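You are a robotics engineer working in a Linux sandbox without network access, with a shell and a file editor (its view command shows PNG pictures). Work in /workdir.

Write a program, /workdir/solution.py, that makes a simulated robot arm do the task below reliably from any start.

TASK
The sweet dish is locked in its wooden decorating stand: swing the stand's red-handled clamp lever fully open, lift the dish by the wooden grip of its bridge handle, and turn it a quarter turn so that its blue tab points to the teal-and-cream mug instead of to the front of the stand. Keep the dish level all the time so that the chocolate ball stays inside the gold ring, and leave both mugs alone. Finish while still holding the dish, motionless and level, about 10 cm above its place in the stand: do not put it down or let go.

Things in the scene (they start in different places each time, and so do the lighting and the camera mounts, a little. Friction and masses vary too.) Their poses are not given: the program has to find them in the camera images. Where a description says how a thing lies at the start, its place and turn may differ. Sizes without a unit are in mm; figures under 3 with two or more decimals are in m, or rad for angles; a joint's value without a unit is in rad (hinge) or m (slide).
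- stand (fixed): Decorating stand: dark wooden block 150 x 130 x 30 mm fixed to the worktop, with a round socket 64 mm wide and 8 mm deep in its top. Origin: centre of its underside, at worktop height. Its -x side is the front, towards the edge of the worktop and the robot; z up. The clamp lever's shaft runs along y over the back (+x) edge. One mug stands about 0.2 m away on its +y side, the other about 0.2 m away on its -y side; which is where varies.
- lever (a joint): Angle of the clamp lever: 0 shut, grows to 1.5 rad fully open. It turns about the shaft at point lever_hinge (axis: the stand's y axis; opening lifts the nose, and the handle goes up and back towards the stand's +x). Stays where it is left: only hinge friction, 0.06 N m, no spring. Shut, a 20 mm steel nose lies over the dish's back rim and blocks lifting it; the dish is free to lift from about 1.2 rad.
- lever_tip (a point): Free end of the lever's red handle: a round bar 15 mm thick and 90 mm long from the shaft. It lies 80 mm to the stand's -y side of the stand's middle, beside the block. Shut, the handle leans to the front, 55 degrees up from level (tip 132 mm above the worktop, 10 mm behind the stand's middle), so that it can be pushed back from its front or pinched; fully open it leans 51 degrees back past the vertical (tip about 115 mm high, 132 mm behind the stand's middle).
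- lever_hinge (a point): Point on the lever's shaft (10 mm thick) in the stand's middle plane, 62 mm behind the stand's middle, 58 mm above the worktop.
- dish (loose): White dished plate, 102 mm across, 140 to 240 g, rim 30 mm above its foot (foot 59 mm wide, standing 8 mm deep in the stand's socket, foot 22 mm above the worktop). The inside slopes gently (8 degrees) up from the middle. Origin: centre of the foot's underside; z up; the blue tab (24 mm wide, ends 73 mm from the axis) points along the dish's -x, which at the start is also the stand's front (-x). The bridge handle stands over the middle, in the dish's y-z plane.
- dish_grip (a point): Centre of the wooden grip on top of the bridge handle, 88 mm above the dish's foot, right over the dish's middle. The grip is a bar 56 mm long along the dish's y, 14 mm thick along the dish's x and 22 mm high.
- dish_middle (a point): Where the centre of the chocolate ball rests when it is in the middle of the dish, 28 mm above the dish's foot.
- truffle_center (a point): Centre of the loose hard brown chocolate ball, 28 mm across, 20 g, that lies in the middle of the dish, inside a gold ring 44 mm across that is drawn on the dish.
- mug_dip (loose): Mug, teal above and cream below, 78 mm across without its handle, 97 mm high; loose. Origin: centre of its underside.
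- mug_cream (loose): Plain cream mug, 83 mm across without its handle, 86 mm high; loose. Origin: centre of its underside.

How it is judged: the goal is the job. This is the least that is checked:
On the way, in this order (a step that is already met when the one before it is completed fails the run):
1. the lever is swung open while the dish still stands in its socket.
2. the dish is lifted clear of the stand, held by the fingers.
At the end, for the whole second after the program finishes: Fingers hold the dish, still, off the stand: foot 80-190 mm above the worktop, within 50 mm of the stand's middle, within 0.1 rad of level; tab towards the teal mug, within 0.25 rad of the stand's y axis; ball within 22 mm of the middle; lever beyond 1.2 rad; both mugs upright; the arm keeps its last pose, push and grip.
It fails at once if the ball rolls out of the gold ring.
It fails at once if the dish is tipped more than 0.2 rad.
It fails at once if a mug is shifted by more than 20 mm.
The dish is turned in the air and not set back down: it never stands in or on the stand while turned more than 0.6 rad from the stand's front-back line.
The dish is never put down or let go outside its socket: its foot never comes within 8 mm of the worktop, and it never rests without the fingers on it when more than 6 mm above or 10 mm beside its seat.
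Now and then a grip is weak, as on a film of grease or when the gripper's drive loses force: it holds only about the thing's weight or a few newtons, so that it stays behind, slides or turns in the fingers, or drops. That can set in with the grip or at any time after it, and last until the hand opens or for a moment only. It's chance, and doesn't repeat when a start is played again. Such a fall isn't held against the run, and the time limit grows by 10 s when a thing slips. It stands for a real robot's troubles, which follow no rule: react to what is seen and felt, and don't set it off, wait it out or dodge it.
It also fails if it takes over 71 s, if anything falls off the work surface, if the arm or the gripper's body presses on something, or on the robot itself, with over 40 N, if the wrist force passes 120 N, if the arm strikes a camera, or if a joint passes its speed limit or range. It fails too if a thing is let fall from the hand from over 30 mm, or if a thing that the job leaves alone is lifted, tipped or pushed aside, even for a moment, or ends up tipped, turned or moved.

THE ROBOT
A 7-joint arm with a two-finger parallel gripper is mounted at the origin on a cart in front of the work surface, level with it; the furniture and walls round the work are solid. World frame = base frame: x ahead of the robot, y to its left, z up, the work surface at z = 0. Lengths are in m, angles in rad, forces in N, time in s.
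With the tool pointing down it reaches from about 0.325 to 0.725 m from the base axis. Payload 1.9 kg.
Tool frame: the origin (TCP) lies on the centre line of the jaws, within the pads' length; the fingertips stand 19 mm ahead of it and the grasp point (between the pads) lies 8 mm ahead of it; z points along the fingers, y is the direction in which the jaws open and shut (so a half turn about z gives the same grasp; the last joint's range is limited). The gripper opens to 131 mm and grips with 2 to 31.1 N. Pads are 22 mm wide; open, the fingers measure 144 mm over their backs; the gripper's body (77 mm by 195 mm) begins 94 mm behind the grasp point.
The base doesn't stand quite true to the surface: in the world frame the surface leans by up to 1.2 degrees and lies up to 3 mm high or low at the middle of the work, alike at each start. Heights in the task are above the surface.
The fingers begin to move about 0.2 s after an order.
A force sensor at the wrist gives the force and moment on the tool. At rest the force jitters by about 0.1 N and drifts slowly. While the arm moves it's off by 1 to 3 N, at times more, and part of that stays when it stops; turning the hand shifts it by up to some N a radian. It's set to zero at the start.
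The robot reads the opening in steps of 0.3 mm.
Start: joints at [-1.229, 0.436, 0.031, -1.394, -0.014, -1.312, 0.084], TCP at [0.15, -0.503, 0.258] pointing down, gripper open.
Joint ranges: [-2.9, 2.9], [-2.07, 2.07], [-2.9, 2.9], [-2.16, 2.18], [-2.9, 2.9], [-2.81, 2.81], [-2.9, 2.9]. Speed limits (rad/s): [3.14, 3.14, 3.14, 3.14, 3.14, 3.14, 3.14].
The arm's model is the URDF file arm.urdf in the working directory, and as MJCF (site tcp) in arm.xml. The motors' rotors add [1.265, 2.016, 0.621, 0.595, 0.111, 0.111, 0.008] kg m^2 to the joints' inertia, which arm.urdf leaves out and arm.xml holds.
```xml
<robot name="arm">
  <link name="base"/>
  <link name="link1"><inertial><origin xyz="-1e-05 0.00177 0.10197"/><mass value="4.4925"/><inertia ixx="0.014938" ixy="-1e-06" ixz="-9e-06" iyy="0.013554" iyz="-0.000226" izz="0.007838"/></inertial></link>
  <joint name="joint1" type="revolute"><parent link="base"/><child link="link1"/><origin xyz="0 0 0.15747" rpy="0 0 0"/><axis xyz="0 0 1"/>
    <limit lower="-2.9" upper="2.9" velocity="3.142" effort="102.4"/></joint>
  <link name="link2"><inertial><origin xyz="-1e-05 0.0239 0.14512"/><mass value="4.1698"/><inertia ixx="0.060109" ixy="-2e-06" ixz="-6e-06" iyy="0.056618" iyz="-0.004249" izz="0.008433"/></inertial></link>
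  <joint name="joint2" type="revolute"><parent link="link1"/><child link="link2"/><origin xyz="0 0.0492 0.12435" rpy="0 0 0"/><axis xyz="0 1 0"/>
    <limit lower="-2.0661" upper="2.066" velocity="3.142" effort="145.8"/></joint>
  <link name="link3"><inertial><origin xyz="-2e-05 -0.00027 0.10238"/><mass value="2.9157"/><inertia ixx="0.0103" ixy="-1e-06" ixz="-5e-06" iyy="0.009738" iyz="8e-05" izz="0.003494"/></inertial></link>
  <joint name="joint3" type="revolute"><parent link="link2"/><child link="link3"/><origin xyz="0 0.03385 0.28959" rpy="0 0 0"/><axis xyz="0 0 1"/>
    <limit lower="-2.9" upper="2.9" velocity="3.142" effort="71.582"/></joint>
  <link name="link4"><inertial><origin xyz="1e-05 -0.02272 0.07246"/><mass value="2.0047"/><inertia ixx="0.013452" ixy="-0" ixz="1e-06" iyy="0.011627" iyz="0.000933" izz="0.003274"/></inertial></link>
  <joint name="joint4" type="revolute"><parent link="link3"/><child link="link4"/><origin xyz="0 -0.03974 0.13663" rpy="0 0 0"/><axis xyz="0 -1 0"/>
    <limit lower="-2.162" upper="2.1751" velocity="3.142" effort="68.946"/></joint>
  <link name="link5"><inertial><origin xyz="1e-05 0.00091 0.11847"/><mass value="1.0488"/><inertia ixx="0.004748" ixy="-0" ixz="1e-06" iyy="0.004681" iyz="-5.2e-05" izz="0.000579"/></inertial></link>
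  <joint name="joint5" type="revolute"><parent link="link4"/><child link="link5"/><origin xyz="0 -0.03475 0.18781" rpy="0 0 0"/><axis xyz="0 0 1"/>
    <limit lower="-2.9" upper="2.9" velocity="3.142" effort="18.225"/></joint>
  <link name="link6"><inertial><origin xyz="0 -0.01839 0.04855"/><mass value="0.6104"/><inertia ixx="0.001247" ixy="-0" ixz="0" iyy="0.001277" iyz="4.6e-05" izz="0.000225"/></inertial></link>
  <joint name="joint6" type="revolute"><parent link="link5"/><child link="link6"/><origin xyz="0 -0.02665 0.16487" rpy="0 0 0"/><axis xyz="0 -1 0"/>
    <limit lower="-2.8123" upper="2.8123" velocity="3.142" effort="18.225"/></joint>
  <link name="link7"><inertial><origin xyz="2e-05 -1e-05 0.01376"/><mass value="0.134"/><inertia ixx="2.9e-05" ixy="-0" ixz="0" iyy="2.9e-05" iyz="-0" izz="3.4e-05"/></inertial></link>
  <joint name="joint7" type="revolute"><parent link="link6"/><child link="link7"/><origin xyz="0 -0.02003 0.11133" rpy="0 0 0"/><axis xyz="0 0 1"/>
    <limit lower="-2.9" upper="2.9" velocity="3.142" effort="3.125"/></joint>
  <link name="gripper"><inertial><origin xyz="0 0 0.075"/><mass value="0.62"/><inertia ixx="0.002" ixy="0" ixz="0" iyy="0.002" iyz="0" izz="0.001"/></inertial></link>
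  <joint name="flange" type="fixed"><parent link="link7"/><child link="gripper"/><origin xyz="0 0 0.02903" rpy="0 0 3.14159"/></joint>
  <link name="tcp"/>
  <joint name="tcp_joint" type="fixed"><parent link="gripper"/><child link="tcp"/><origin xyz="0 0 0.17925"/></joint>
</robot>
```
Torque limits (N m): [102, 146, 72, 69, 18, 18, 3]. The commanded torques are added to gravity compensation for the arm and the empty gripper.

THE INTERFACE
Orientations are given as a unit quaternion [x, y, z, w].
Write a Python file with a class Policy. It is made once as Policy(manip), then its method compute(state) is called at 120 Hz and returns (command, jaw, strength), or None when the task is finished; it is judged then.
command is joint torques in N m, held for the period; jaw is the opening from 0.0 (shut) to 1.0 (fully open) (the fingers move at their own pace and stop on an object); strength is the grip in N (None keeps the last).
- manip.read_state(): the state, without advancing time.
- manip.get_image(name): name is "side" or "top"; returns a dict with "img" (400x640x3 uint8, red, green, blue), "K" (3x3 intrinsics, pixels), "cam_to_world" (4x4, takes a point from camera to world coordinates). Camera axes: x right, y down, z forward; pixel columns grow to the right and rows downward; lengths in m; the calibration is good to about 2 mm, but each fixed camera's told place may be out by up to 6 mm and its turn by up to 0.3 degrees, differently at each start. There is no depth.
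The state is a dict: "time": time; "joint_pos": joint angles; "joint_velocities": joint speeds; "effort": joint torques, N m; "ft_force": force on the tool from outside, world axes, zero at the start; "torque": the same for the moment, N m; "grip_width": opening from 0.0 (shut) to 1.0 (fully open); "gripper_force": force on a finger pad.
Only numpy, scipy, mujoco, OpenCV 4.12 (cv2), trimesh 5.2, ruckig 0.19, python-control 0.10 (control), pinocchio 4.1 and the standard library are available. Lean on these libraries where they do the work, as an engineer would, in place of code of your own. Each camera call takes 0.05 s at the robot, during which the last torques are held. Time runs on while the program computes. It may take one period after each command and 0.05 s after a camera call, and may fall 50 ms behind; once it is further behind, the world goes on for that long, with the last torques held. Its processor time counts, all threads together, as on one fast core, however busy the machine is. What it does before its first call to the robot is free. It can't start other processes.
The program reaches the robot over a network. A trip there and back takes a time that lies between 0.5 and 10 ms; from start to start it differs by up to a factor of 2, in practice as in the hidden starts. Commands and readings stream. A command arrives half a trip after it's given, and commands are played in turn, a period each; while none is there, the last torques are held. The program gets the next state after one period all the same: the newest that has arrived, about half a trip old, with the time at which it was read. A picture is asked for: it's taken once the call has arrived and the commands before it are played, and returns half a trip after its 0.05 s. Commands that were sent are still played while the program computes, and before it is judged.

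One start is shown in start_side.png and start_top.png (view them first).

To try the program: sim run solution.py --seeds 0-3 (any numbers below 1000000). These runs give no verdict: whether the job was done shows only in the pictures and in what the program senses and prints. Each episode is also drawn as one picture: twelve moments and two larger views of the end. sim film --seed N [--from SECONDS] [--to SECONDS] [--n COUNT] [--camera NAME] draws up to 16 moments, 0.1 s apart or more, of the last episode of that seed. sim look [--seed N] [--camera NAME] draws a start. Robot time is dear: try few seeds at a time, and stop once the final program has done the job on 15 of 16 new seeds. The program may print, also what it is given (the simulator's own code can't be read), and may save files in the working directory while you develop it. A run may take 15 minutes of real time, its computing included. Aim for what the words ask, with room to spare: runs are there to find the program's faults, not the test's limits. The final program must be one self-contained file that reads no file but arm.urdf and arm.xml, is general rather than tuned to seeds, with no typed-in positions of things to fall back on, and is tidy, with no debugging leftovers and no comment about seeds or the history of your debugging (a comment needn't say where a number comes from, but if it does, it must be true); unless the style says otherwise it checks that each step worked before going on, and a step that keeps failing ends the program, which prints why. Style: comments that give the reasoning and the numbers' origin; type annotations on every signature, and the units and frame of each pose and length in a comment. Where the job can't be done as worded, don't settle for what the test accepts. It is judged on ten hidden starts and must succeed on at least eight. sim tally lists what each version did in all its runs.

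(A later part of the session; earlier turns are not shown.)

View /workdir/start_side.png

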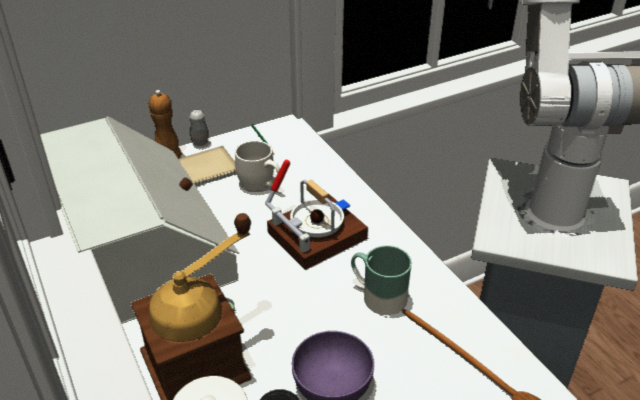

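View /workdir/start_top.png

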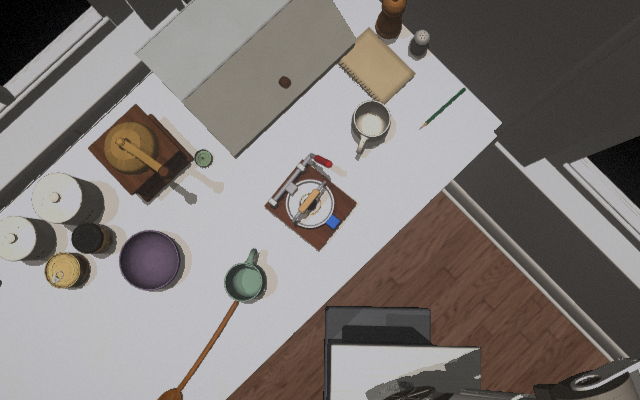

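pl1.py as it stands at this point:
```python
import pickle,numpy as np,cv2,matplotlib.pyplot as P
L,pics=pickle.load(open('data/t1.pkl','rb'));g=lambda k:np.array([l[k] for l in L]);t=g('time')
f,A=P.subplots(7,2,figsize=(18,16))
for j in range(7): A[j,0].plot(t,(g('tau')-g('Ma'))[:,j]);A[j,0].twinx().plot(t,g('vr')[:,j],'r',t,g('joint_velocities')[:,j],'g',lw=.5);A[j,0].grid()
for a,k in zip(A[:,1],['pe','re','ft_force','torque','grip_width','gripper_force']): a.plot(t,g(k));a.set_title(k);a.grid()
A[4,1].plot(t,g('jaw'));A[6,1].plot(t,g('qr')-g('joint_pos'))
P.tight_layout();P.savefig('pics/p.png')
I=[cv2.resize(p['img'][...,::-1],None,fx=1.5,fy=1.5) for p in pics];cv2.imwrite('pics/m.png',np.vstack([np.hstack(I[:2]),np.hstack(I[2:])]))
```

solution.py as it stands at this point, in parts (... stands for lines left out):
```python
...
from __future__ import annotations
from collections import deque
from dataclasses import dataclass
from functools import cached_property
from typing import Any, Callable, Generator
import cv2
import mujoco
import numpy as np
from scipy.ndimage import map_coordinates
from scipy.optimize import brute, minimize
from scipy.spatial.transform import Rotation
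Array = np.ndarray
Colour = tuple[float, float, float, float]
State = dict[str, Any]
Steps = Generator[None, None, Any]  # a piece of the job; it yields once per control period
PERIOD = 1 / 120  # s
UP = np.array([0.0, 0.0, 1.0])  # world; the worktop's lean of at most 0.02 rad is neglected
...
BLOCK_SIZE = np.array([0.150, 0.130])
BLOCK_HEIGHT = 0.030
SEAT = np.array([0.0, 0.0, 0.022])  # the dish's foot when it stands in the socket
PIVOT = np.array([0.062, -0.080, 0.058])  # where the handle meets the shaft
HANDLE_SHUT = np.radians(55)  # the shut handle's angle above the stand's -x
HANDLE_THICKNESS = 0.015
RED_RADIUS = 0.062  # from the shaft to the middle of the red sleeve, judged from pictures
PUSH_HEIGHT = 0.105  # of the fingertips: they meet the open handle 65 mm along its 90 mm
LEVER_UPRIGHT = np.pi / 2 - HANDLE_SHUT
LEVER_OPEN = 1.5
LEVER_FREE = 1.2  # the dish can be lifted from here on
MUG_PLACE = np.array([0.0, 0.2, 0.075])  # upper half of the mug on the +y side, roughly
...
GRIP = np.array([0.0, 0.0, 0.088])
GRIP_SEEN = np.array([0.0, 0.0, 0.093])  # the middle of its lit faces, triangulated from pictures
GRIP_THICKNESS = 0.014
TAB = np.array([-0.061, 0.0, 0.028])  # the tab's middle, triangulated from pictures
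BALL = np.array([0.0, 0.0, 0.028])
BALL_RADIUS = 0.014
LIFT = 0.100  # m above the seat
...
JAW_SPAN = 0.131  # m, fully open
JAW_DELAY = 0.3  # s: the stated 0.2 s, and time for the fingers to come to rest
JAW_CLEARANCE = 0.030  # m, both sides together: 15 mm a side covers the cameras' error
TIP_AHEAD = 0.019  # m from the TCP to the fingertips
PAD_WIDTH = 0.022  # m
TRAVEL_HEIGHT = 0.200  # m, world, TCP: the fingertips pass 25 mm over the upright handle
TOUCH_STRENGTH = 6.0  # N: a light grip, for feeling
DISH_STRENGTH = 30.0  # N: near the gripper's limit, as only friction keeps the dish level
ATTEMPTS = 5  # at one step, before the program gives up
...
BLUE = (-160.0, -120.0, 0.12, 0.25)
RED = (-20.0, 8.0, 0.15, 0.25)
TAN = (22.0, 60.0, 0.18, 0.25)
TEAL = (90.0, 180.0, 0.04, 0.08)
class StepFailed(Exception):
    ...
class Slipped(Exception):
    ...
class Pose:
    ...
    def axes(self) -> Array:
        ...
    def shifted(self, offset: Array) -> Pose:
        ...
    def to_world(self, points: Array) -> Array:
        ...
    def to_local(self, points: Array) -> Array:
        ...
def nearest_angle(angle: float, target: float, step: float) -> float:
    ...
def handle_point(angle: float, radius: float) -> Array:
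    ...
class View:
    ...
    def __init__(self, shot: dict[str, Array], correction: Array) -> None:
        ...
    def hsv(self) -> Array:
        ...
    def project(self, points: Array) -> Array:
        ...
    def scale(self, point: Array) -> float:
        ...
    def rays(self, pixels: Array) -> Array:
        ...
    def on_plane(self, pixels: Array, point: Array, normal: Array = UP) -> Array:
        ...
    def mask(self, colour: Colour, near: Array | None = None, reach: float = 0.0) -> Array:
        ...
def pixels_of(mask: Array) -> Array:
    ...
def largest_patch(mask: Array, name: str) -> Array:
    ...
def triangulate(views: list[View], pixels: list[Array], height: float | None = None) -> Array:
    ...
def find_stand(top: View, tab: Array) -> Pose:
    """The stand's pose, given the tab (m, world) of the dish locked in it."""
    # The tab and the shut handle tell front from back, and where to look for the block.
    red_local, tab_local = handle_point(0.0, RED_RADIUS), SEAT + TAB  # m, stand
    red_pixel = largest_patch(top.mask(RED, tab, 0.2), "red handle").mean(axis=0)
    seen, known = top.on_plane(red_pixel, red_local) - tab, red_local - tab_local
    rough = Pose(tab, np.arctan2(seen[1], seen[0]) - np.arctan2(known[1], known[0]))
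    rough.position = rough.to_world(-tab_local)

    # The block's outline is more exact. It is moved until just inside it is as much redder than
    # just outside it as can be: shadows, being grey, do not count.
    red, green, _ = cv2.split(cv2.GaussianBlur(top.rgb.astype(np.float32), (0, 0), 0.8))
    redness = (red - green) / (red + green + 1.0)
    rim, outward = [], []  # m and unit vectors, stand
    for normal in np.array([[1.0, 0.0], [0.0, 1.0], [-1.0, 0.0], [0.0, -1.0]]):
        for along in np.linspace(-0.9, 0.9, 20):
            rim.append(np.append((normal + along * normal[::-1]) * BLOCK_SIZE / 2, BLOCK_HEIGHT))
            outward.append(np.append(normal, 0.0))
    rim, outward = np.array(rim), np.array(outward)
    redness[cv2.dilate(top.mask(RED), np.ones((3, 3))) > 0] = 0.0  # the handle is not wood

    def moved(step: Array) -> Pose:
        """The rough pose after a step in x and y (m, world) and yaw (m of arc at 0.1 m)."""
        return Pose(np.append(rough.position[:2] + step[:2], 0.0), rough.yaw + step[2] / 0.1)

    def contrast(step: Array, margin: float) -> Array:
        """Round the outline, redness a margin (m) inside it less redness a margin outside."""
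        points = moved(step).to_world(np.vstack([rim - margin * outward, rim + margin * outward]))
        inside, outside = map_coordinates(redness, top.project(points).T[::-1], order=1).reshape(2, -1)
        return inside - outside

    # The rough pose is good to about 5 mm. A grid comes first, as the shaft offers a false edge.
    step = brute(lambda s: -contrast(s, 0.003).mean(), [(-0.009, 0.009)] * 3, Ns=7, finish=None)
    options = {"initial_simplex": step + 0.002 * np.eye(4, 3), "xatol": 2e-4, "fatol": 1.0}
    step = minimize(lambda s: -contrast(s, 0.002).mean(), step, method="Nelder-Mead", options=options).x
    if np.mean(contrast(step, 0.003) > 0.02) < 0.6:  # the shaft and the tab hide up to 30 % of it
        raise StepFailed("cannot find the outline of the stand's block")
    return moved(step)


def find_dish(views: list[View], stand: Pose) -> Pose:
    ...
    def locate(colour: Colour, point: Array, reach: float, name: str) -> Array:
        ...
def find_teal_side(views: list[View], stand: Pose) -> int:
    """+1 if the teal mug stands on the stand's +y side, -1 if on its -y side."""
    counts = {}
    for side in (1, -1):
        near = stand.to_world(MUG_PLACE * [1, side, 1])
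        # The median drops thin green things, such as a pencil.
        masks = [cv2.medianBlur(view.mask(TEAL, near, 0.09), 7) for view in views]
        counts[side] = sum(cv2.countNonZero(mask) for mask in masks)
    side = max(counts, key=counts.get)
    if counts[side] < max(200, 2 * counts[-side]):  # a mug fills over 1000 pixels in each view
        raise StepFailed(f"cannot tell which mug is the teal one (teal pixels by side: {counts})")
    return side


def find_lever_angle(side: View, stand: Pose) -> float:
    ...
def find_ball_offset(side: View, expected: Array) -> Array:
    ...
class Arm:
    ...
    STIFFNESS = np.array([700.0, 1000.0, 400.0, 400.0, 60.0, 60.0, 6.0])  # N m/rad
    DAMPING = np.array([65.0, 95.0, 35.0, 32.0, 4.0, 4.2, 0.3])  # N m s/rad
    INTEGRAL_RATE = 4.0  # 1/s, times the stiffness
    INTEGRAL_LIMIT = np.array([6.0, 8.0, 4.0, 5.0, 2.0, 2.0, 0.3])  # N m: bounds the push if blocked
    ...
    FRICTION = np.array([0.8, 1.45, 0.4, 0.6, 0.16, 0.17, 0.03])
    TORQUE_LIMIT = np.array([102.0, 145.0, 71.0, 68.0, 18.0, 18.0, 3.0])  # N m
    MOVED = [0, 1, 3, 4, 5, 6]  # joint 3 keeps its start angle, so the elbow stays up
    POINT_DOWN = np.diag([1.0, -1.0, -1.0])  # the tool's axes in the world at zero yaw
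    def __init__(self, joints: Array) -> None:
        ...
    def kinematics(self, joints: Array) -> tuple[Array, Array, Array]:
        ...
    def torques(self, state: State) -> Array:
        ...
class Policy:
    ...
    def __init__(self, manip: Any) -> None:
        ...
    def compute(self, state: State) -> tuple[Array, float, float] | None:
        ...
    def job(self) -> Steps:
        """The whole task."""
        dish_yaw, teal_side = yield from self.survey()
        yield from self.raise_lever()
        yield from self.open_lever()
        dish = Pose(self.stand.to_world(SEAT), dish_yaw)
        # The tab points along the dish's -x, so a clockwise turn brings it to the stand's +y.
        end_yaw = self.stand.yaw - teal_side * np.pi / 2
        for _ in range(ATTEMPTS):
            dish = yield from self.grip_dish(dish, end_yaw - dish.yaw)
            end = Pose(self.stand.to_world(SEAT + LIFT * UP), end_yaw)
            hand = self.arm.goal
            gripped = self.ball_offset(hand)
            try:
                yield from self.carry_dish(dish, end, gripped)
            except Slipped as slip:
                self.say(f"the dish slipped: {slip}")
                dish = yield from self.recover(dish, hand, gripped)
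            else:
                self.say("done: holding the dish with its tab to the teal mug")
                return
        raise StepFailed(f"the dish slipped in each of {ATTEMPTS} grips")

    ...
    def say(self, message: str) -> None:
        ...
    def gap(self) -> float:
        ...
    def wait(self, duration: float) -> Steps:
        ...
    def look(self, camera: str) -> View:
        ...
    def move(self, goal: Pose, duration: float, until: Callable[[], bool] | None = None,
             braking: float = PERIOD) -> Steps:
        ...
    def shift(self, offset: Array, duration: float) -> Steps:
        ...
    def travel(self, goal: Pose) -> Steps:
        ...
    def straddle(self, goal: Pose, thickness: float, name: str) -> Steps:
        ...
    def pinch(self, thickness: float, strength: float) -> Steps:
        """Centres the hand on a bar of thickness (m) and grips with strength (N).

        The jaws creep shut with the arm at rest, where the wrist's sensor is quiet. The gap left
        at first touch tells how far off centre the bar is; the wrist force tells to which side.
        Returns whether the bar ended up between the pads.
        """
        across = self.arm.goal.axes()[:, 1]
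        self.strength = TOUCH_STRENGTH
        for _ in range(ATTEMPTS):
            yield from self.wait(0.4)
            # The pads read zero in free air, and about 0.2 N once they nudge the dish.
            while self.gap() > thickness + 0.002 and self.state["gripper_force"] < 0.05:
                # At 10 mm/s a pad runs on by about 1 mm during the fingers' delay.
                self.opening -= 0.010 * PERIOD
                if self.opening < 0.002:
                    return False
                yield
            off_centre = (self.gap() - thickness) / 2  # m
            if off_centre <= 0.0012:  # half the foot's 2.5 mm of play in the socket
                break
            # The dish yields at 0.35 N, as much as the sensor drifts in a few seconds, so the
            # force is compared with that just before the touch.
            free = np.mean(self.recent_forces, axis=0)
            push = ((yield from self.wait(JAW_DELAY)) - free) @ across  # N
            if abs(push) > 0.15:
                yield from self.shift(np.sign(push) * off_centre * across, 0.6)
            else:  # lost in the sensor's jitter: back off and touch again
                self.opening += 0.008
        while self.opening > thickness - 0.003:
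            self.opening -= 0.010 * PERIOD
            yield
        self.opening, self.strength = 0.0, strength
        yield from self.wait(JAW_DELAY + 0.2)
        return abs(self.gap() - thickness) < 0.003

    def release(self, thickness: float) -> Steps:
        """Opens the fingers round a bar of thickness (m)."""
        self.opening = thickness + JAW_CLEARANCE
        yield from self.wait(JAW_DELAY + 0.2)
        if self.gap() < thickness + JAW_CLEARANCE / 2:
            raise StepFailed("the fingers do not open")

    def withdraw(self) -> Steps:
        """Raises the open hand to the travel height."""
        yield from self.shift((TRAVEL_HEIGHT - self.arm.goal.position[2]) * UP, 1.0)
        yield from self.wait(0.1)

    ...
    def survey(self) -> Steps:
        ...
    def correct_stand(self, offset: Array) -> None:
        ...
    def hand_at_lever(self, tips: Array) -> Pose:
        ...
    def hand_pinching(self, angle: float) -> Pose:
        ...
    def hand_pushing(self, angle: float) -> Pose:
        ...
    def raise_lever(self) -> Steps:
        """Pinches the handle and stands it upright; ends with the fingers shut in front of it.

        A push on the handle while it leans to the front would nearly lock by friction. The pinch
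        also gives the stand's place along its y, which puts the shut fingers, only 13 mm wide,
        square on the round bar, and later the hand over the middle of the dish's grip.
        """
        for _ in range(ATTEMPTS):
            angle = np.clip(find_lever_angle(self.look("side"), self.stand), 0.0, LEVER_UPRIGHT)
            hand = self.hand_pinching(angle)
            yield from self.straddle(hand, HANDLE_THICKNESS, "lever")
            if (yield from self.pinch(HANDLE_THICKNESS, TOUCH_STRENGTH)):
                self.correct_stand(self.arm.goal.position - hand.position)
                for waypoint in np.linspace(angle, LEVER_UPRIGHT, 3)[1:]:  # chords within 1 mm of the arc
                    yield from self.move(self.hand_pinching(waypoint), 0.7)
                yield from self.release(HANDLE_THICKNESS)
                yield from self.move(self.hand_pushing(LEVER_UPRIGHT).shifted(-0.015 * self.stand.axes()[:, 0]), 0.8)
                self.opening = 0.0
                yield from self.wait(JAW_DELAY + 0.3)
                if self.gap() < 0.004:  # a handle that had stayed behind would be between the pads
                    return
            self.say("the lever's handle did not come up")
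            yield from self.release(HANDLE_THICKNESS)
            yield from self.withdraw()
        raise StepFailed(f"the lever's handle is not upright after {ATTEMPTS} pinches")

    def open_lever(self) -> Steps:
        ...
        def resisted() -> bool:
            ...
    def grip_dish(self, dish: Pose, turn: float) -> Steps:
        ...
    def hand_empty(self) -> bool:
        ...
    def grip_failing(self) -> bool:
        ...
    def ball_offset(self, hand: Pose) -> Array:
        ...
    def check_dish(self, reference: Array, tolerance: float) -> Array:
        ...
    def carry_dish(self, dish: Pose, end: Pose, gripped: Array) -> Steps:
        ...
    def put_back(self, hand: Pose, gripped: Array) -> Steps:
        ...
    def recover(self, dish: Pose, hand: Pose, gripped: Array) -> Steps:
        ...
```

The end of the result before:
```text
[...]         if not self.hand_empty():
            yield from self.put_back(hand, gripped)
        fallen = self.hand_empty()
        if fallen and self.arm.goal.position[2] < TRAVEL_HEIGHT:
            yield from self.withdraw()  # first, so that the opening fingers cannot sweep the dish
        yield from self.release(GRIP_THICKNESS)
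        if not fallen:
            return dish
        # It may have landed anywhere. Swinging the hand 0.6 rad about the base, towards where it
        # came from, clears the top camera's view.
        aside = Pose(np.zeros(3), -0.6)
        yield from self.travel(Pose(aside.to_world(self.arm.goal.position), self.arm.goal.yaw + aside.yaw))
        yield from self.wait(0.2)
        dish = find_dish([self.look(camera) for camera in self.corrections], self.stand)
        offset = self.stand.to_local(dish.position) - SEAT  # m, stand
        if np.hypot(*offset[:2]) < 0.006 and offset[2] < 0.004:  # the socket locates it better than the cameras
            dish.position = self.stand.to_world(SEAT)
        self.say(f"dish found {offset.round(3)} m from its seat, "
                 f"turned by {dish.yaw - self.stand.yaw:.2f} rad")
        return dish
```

```bash
cd /workdir; cat ed.py - > e2.py <<'E'
rep('''                yield from self.move(self.hand_pushing(LEVER_UPRIGHT).shifted(-0.015 * self.stand.axes()[:, 0]), 0.8)
''','''                in_front = self.hand_pushing(LEVER_UPRIGHT).shifted(-0.015 * self.stand.axes()[:, 0])
                yield from self.move(in_front, 0.8)
''')
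rep('''        yield from self.wait(JAW_DELAY + 0.2)
        if self.gap() < thickness + JAW_CLEARANCE / 2:
            raise StepFailed("the fingers do not open")
''','''        for _ in range(ATTEMPTS):
            yield from self.wait(JAW_DELAY + 0.2)
            if self.gap() > thickness + JAW_CLEARANCE / 2:
                return
        raise StepFailed("the fingers do not open")
''')
rep("a mug fills over 1000 pixels in each view","the mug fills 1000 or so per view")
rep("Raises the open hand","Raises the empty hand")
rep('''It is moved until just inside it is as much redder than
    # just outside it as can be: shadows, being grey, do not count.''','''It is fitted to the step in redness between the wood
    # and the worktop, which grey shadows do not imitate.''')
rep('''    # The rough pose is good to about 5 mm.''','''    def cost(step: Array, margin: float) -> float:
        """The mean contrast(), negated for the minimisers."""
        return -contrast(step, margin).mean()

    # The rough pose is good to about 5 mm.''')
rep("brute(lambda s: -contrast(s, 0.003).mean(), [(-0.009, 0.009)] * 3,","brute(cost, [(-0.009, 0.009)] * 3, args=(0.003,),")
rep("minimize(lambda s: -contrast(s, 0.002).mean(), step,","minimize(cost, step, args=(0.002,),")
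open('solution.py','w').write(s)
E
python3 e2.py; python3 off.py | grep -c FAIL; sim run solution.py --seeds 1000-1007 | tee f1.txt
```

```text
0
seed 1000: ran (33.91 s, 0.07 s of it while the program computed)
  peaks (forces smoothed over 0.04 s; joint_speed as a share of its limit): {'wrist_N': 5.75, 'joint_speed': 0.51}
  printed:
    [  0.1 s] stand at [0.457 0.176] m, yaw 0.64 rad; teal mug on its -y side
    [ 17.5 s] lever open, seen at 1.46 rad
    [ 26.7 s] dish gripped, 13.8 mm between the pads
    [ 32.6 s] done: holding the dish with its tab to the teal mug
seed 1001: ran (34.07 s)
  peaks (forces smoothed over 0.04 s; joint_speed as a share of its limit): {'wrist_N': 6.67, 'joint_speed': 0.45}
  printed:
    [  0.1 s] stand at [0.465 0.202] m, yaw 0.70 rad; teal mug on its +y side
    [ 18.9 s] lever open, seen at 1.48 rad
    [ 26.9 s] dish gripped, 13.8 mm between the pads
    [ 32.7 s] done: holding the dish with its tab to the teal mug
seed 1002: ran (35.44 s)
  peaks (forces smoothed over 0.04 s; joint_speed as a share of its limit): {'wrist_N': 6.74, 'joint_speed': 0.44}
  printed:
    [  0.1 s] stand at [0.465 0.251] m, yaw 0.73 rad; teal mug on its +y side
    [ 19.1 s] lever open, seen at 1.46 rad
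    [ 28.3 s] dish gripped, 13.8 mm between the pads
    [ 34.1 s] done: holding the dish with its tab to the teal mug
seed 1003: ran (35.19 s, 0.06 s of it while the program computed)
  peaks (forces smoothed over 0.04 s; joint_speed as a share of its limit): {'wrist_N': 5.84, 'joint_speed': 0.5}
  printed:
    [  0.1 s] stand at [0.412 0.152] m, yaw 0.86 rad; teal mug on its -y side
    [ 18.8 s] lever open, seen at 1.45 rad
    [ 28.0 s] dish gripped, 13.8 mm between the pads
    [ 33.8 s] done: holding the dish with its tab to the teal mug
seed 1004: ran (35.59 s)
  peaks (forces smoothed over 0.04 s; joint_speed as a share of its limit): {'wrist_N': 5.97, 'joint_speed': 0.52}
  printed:
    [  0.1 s] stand at [0.44  0.241] m, yaw 0.72 rad; teal mug on its -y side
    [ 19.2 s] lever open, seen at 1.49 rad
    [ 28.4 s] dish gripped, 13.8 mm between the pads
    [ 34.2 s] done: holding the dish with its tab to the teal mug
seed 1005: ran (35.58 s)
  peaks (forces smoothed over 0.04 s; joint_speed as a share of its limit): {'wrist_N': 6.8, 'joint_speed': 0.45}
  printed:
    [  0.1 s] stand at [0.461 0.239] m, yaw 0.85 rad; teal mug on its +y side
    [ 19.2 s] lever open, seen at 1.46 rad
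    [ 28.4 s] dish gripped, 13.8 mm between the pads
    [ 34.2 s] done: holding the dish with its tab to the teal mug
seed 1006: ran (34.02 s)
  peaks (forces smoothed over 0.04 s; joint_speed as a share of its limit): {'wrist_N': 6.16, 'joint_speed': 0.44}
  printed:
    [  0.1 s] stand at [0.471 0.22 ] m, yaw 0.66 rad; teal mug on its +y side
    [ 17.6 s] lever open, seen at 1.47 rad
    [ 26.8 s] dish gripped, 13.8 mm between the pads
    [ 32.7 s] done: holding the dish with its tab to the teal mug
seed 1007: ran (35.39 s)
  peaks (forces smoothed over 0.04 s; joint_speed as a share of its limit): {'wrist_N': 5.85, 'joint_speed': 0.44}
  printed:
    [  0.1 s] stand at [0.46  0.221] m, yaw 0.64 rad; teal mug on its +y side
    [ 19.0 s] lever open, seen at 1.48 rad
    [ 28.2 s] dish gripped, 13.8 mm between the pads
    [ 34.0 s] done: holding the dish with its tab to the teal mug
seed 1000 drawn, picture: /workdir/pics/film_52_1000.png
seed 1001 drawn, picture: /workdir/pics/film_52_1001.png
seed 1002 drawn, picture: /workdir/pics/film_52_1002.png
seed 1003 drawn, picture: /workdir/pics/film_52_1003.png
seed 1004 drawn, picture: /workdir/pics/film_52_1004.png
seed 1005 drawn, picture: /workdir/pics/film_52_1005.png
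seed 1006 drawn, picture: /workdir/pics/film_52_1006.png
seed 1007 drawn, picture: /workdir/pics/film_52_1007.png
8 run
```

```bash
cd /workdir; sim run solution.py --seeds 1008-1015 | tee f2.txt; sim tally; python3 - <<'E'
import cv2,glob,numpy as np
T=[]
for s in range(1000,1016):
    im=cv2.imread(glob.glob(f'pics/film_*_{s}.png')[0])[780:1080,760:1060];im=cv2.resize(im,(500,500),interpolation=cv2.INTER_CUBIC);cv2.putText(im,str(s),(5,25),0,.8,(0,255,255),2);T.append(im)
cv2.imwrite('pics/m.png',np.vstack([np.hstack(T[i:i+4]) for i in range(0,16,4)]))
E
```

View /workdir/pics/m.png

```text
seed 1008: ran (35.51 s)
  peaks (forces smoothed over 0.04 s; joint_speed as a share of its limit): {'wrist_N': 6.08, 'joint_speed': 0.5}
  printed:
    [  0.1 s] stand at [0.426 0.196] m, yaw 1.02 rad; teal mug on its -y side
    [ 19.0 s] lever open, seen at 1.49 rad
    [ 28.3 s] dish gripped, 13.8 mm between the pads
    [ 34.1 s] done: holding the dish with its tab to the teal mug
seed 1009: ran (34.09 s, 0.05 s of it while the program computed)
  peaks (forces smoothed over 0.04 s; joint_speed as a share of its limit): {'wrist_N': 6.05, 'joint_speed': 0.45}
  printed:
    [  0.1 s] stand at [0.459 0.199] m, yaw 0.68 rad; teal mug on its +y side
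    [ 19.0 s] lever open, seen at 1.46 rad
    [ 26.9 s] dish gripped, 13.8 mm between the pads
    [ 32.7 s] done: holding the dish with its tab to the teal mug
seed 1010: ran (34.19 s)
  peaks (forces smoothed over 0.04 s; joint_speed as a share of its limit): {'wrist_N': 5.34, 'joint_speed': 0.5}
  printed:
    [  0.1 s] stand at [0.454 0.214] m, yaw 1.02 rad; teal mug on its -y side
    [ 19.1 s] lever open, seen at 1.47 rad
    [ 27.0 s] dish gripped, 13.8 mm between the pads
    [ 32.8 s] done: holding the dish with its tab to the teal mug
seed 1011: ran (41.72 s, 0.08 s of it while the program computed)
  peaks (forces smoothed over 0.04 s; joint_speed as a share of its limit): {'wrist_N': 5.75, 'joint_speed': 0.44}
  printed:
    [  0.1 s] stand at [0.457 0.213] m, yaw 0.58 rad; teal mug on its +y side
    [ 18.9 s] lever open, seen at 1.47 rad
    [ 28.2 s] dish gripped, 13.8 mm between the pads
    [ 28.5 s] the dish slipped: the pads lost pressure
    [ 34.5 s] dish gripped, 13.8 mm between the pads
    [ 40.4 s] done: holding the dish with its tab to the teal mug
seed 1012: ran (35.34 s)
  peaks (forces smoothed over 0.04 s; joint_speed as a share of its limit): {'wrist_N': 5.97, 'joint_speed': 0.5}
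  printed:
    [  0.1 s] stand at [0.413 0.181] m, yaw 0.96 rad; teal mug on its -y side
    [ 18.9 s] lever open, seen at 1.47 rad
    [ 28.2 s] dish gripped, 13.8 mm between the pads
    [ 34.0 s] done: holding the dish with its tab to the teal mug
seed 1013: ran (33.94 s)
  peaks (forces smoothed over 0.04 s; joint_speed as a share of its limit): {'wrist_N': 5.78, 'joint_speed': 0.51}
  printed:
    [  0.1 s] stand at [0.447 0.167] m, yaw 0.75 rad; teal mug on its -y side
    [ 18.8 s] lever open, seen at 1.47 rad
    [ 26.8 s] dish gripped, 13.8 mm between the pads
    [ 32.6 s] done: holding the dish with its tab to the teal mug
seed 1014: ran (35.45 s)
  peaks (forces smoothed over 0.04 s; joint_speed as a share of its limit): {'wrist_N': 7.05, 'joint_speed': 0.5}
  printed:
    [  0.1 s] stand at [0.419 0.202] m, yaw 1.02 rad; teal mug on its -y side
    [ 19.0 s] lever open, seen at 1.49 rad
    [ 28.3 s] dish gripped, 13.8 mm between the pads
    [ 34.1 s] done: holding the dish with its tab to the teal mug
seed 1015: ran (34.18 s, 0.06 s of it while the program computed)
  peaks (forces smoothed over 0.04 s; joint_speed as a share of its limit): {'wrist_N': 6.43, 'joint_speed': 0.44}
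  printed:
    [  0.1 s] stand at [0.458 0.213] m, yaw 0.58 rad; teal mug on its +y side
    [ 19.0 s] lever open, seen at 1.48 rad
    [ 27.0 s] dish gripped, 13.8 mm between the pads
    [ 32.8 s] done: holding the dish with its tab to the teal mug
seed 1008 drawn, picture: /workdir/pics/film_60_1008.png
seed 1009 drawn, picture: /workdir/pics/film_60_1009.png
seed 1010 drawn, picture: /workdir/pics/film_60_1010.png
seed 1011 drawn, picture: /workdir/pics/film_60_1011.png
seed 1012 drawn, picture: /workdir/pics/film_60_1012.png
seed 1013 drawn, picture: /workdir/pics/film_60_1013.png
seed 1014 drawn, picture: /workdir/pics/film_60_1014.png
seed 1015 drawn, picture: /workdir/pics/film_60_1015.png
8 run
version 1, grab.py: 8 runs, on seeds 0-7; peak wrist force 1 N, highest fall 0 mm, largest shift of a thing to be left alone 0 mm
version 2, t1.py: 1 runs, on seeds 0; peak wrist force 1 N, highest fall 0 mm, largest shift of a thing to be left alone 0 mm
version 3, dev.py: 2 runs, on seeds 0-1; peak wrist force 13 N, highest fall 0 mm, largest shift of a thing to be left alone 0 mm
version 4, dev.py: 8 runs, on seeds 2-9; peak wrist force 22 N, highest fall 0 mm, largest shift of a thing to be left alone 0 mm
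version 5, dev.py: 3 runs, on seeds 9-11; peak wrist force 9 N, highest fall 0 mm, largest shift of a thing to be left alone 0 mm
version 6, grab.py: 14 runs, on seeds 10,17,20,22-23,25,33,39,44-45,49-50,52,56; peak wrist force 1 N, highest fall 0 mm, largest shift of a thing to be left alone 0 mm
version 7, dev.py: 4 runs, on seeds 10,22,44,50; peak wrist force 6 N, highest fall 0 mm, largest shift of a thing to be left alone 0 mm
version 8, dev.py: 4 runs, on seeds 17,20,50,52; peak wrist force 6 N, highest fall 53 mm, largest shift of a thing to be left alone 0 mm
version 9, solution.py as it stands: 16 runs, on seeds 1000-1015; peak wrist force 7 N, highest fall 0 mm, largest shift of a thing to be left alone 0 mm
```

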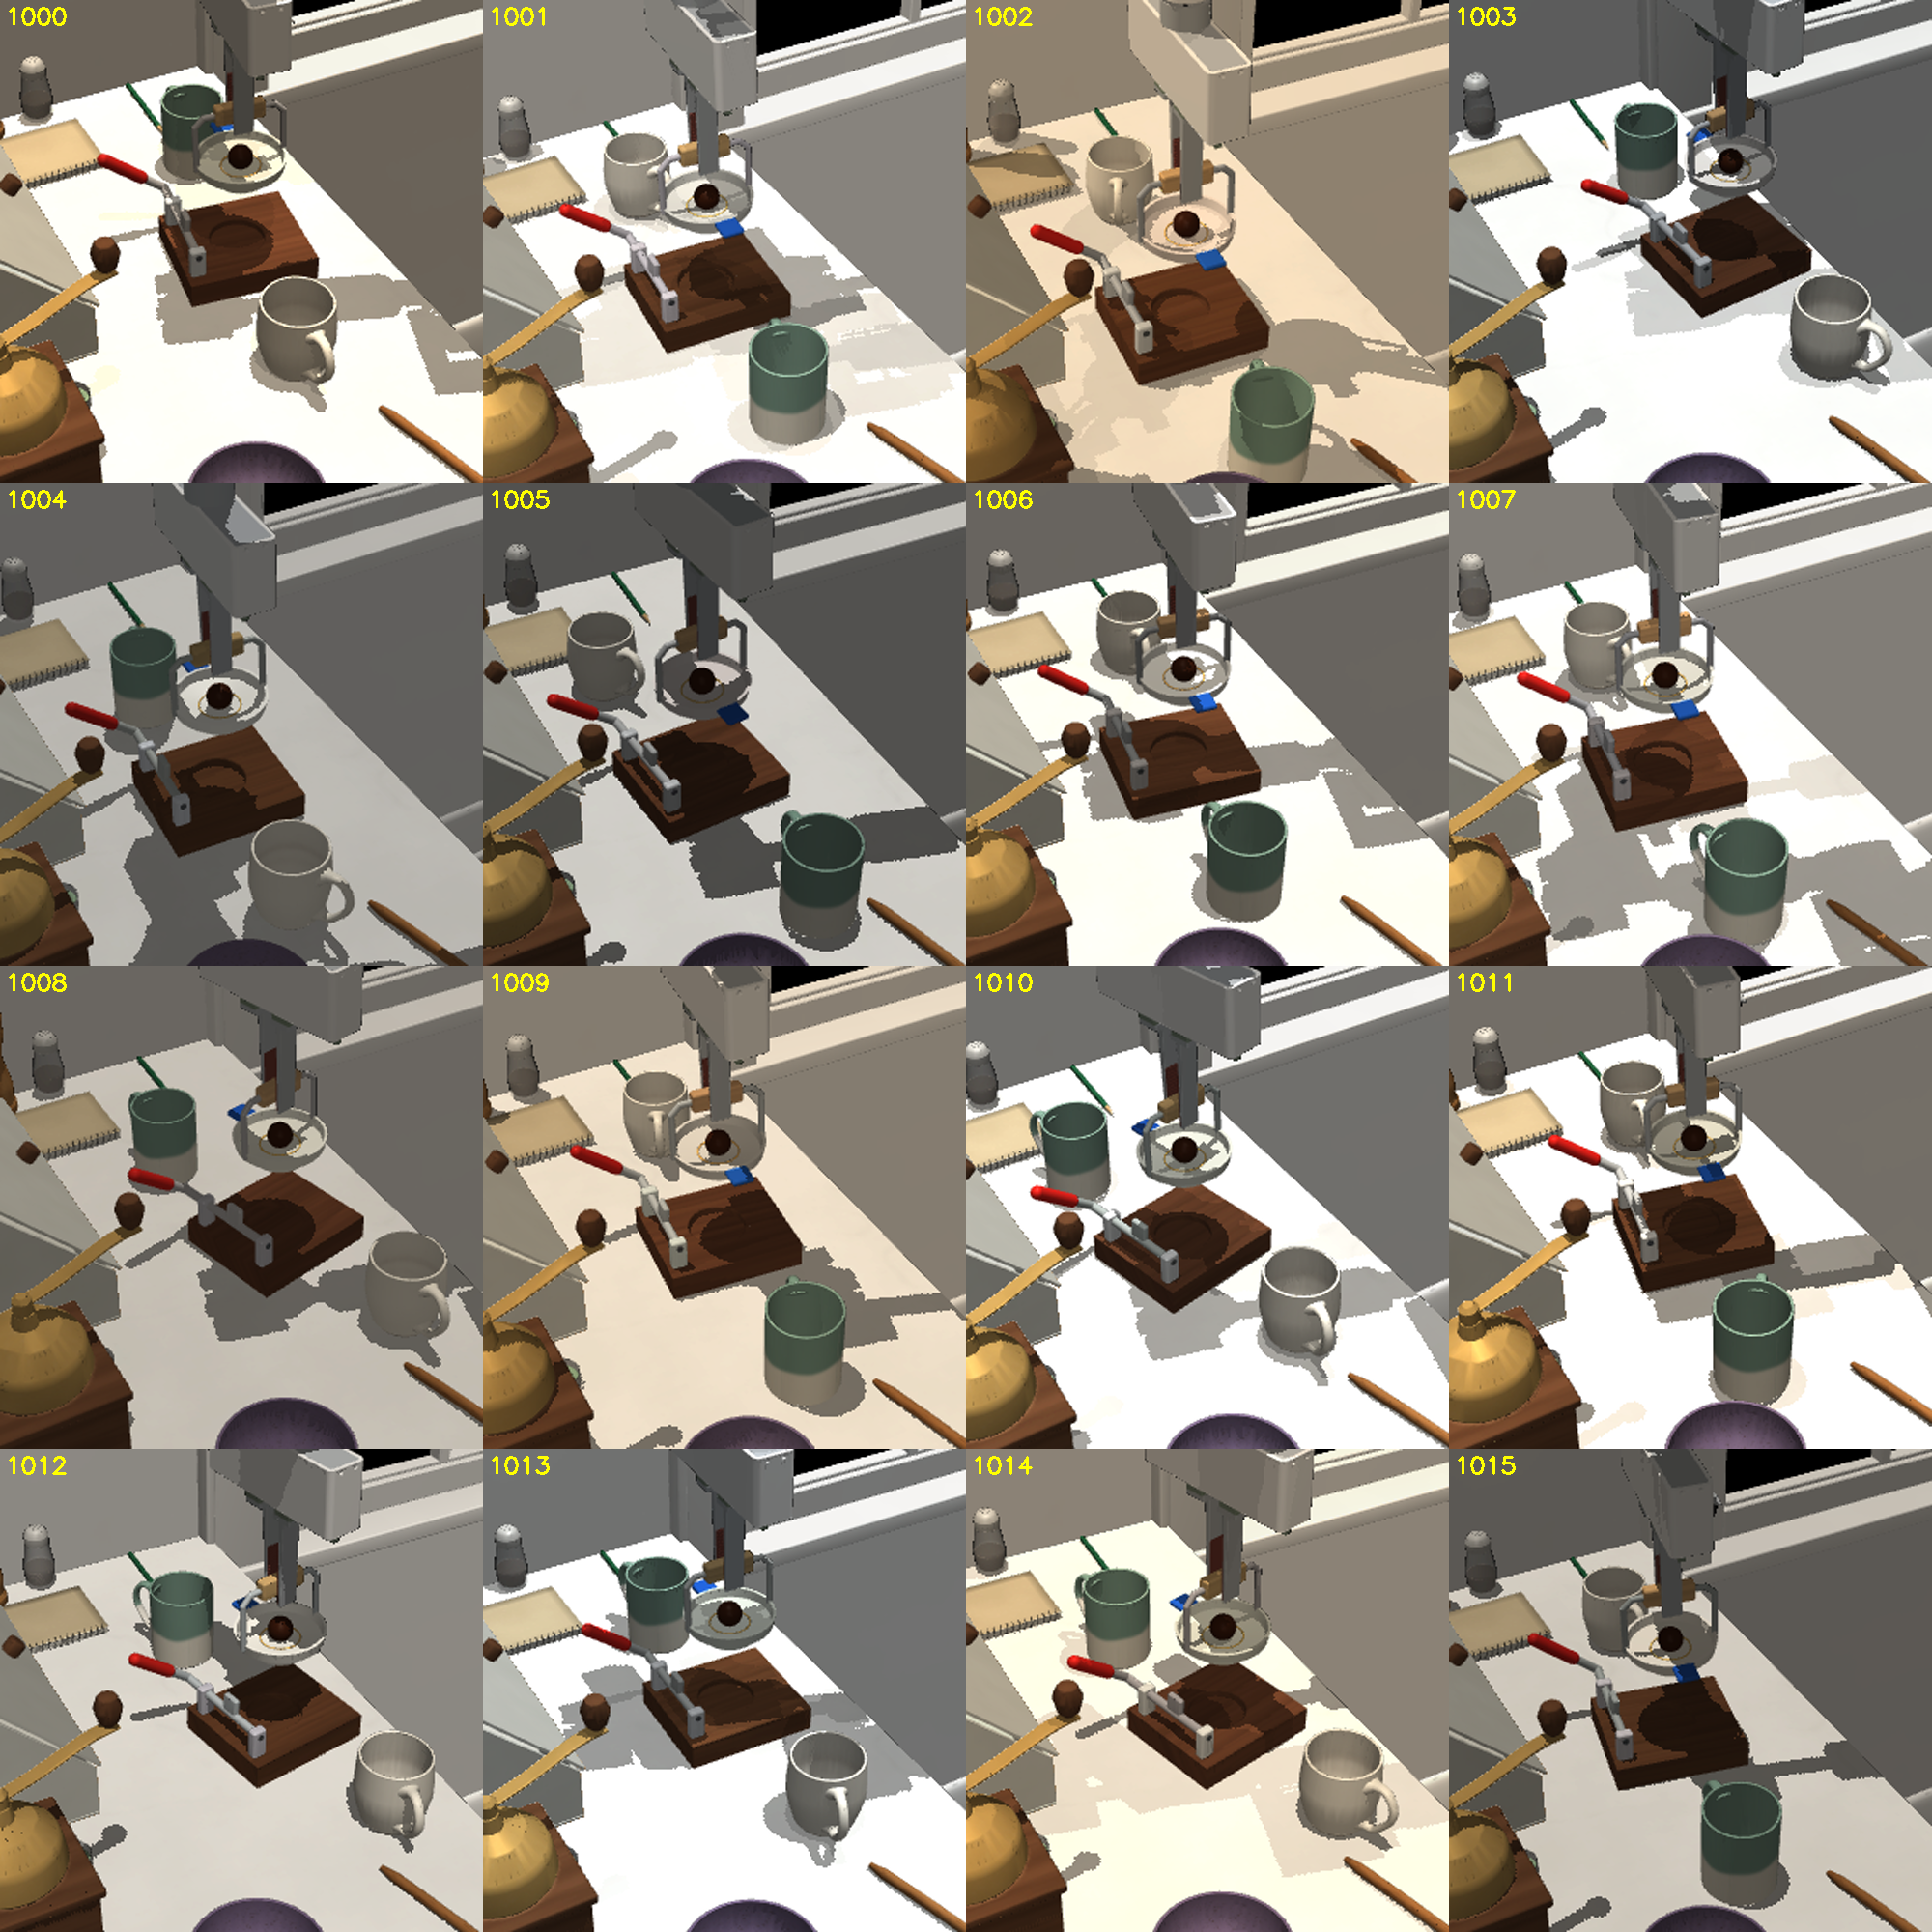

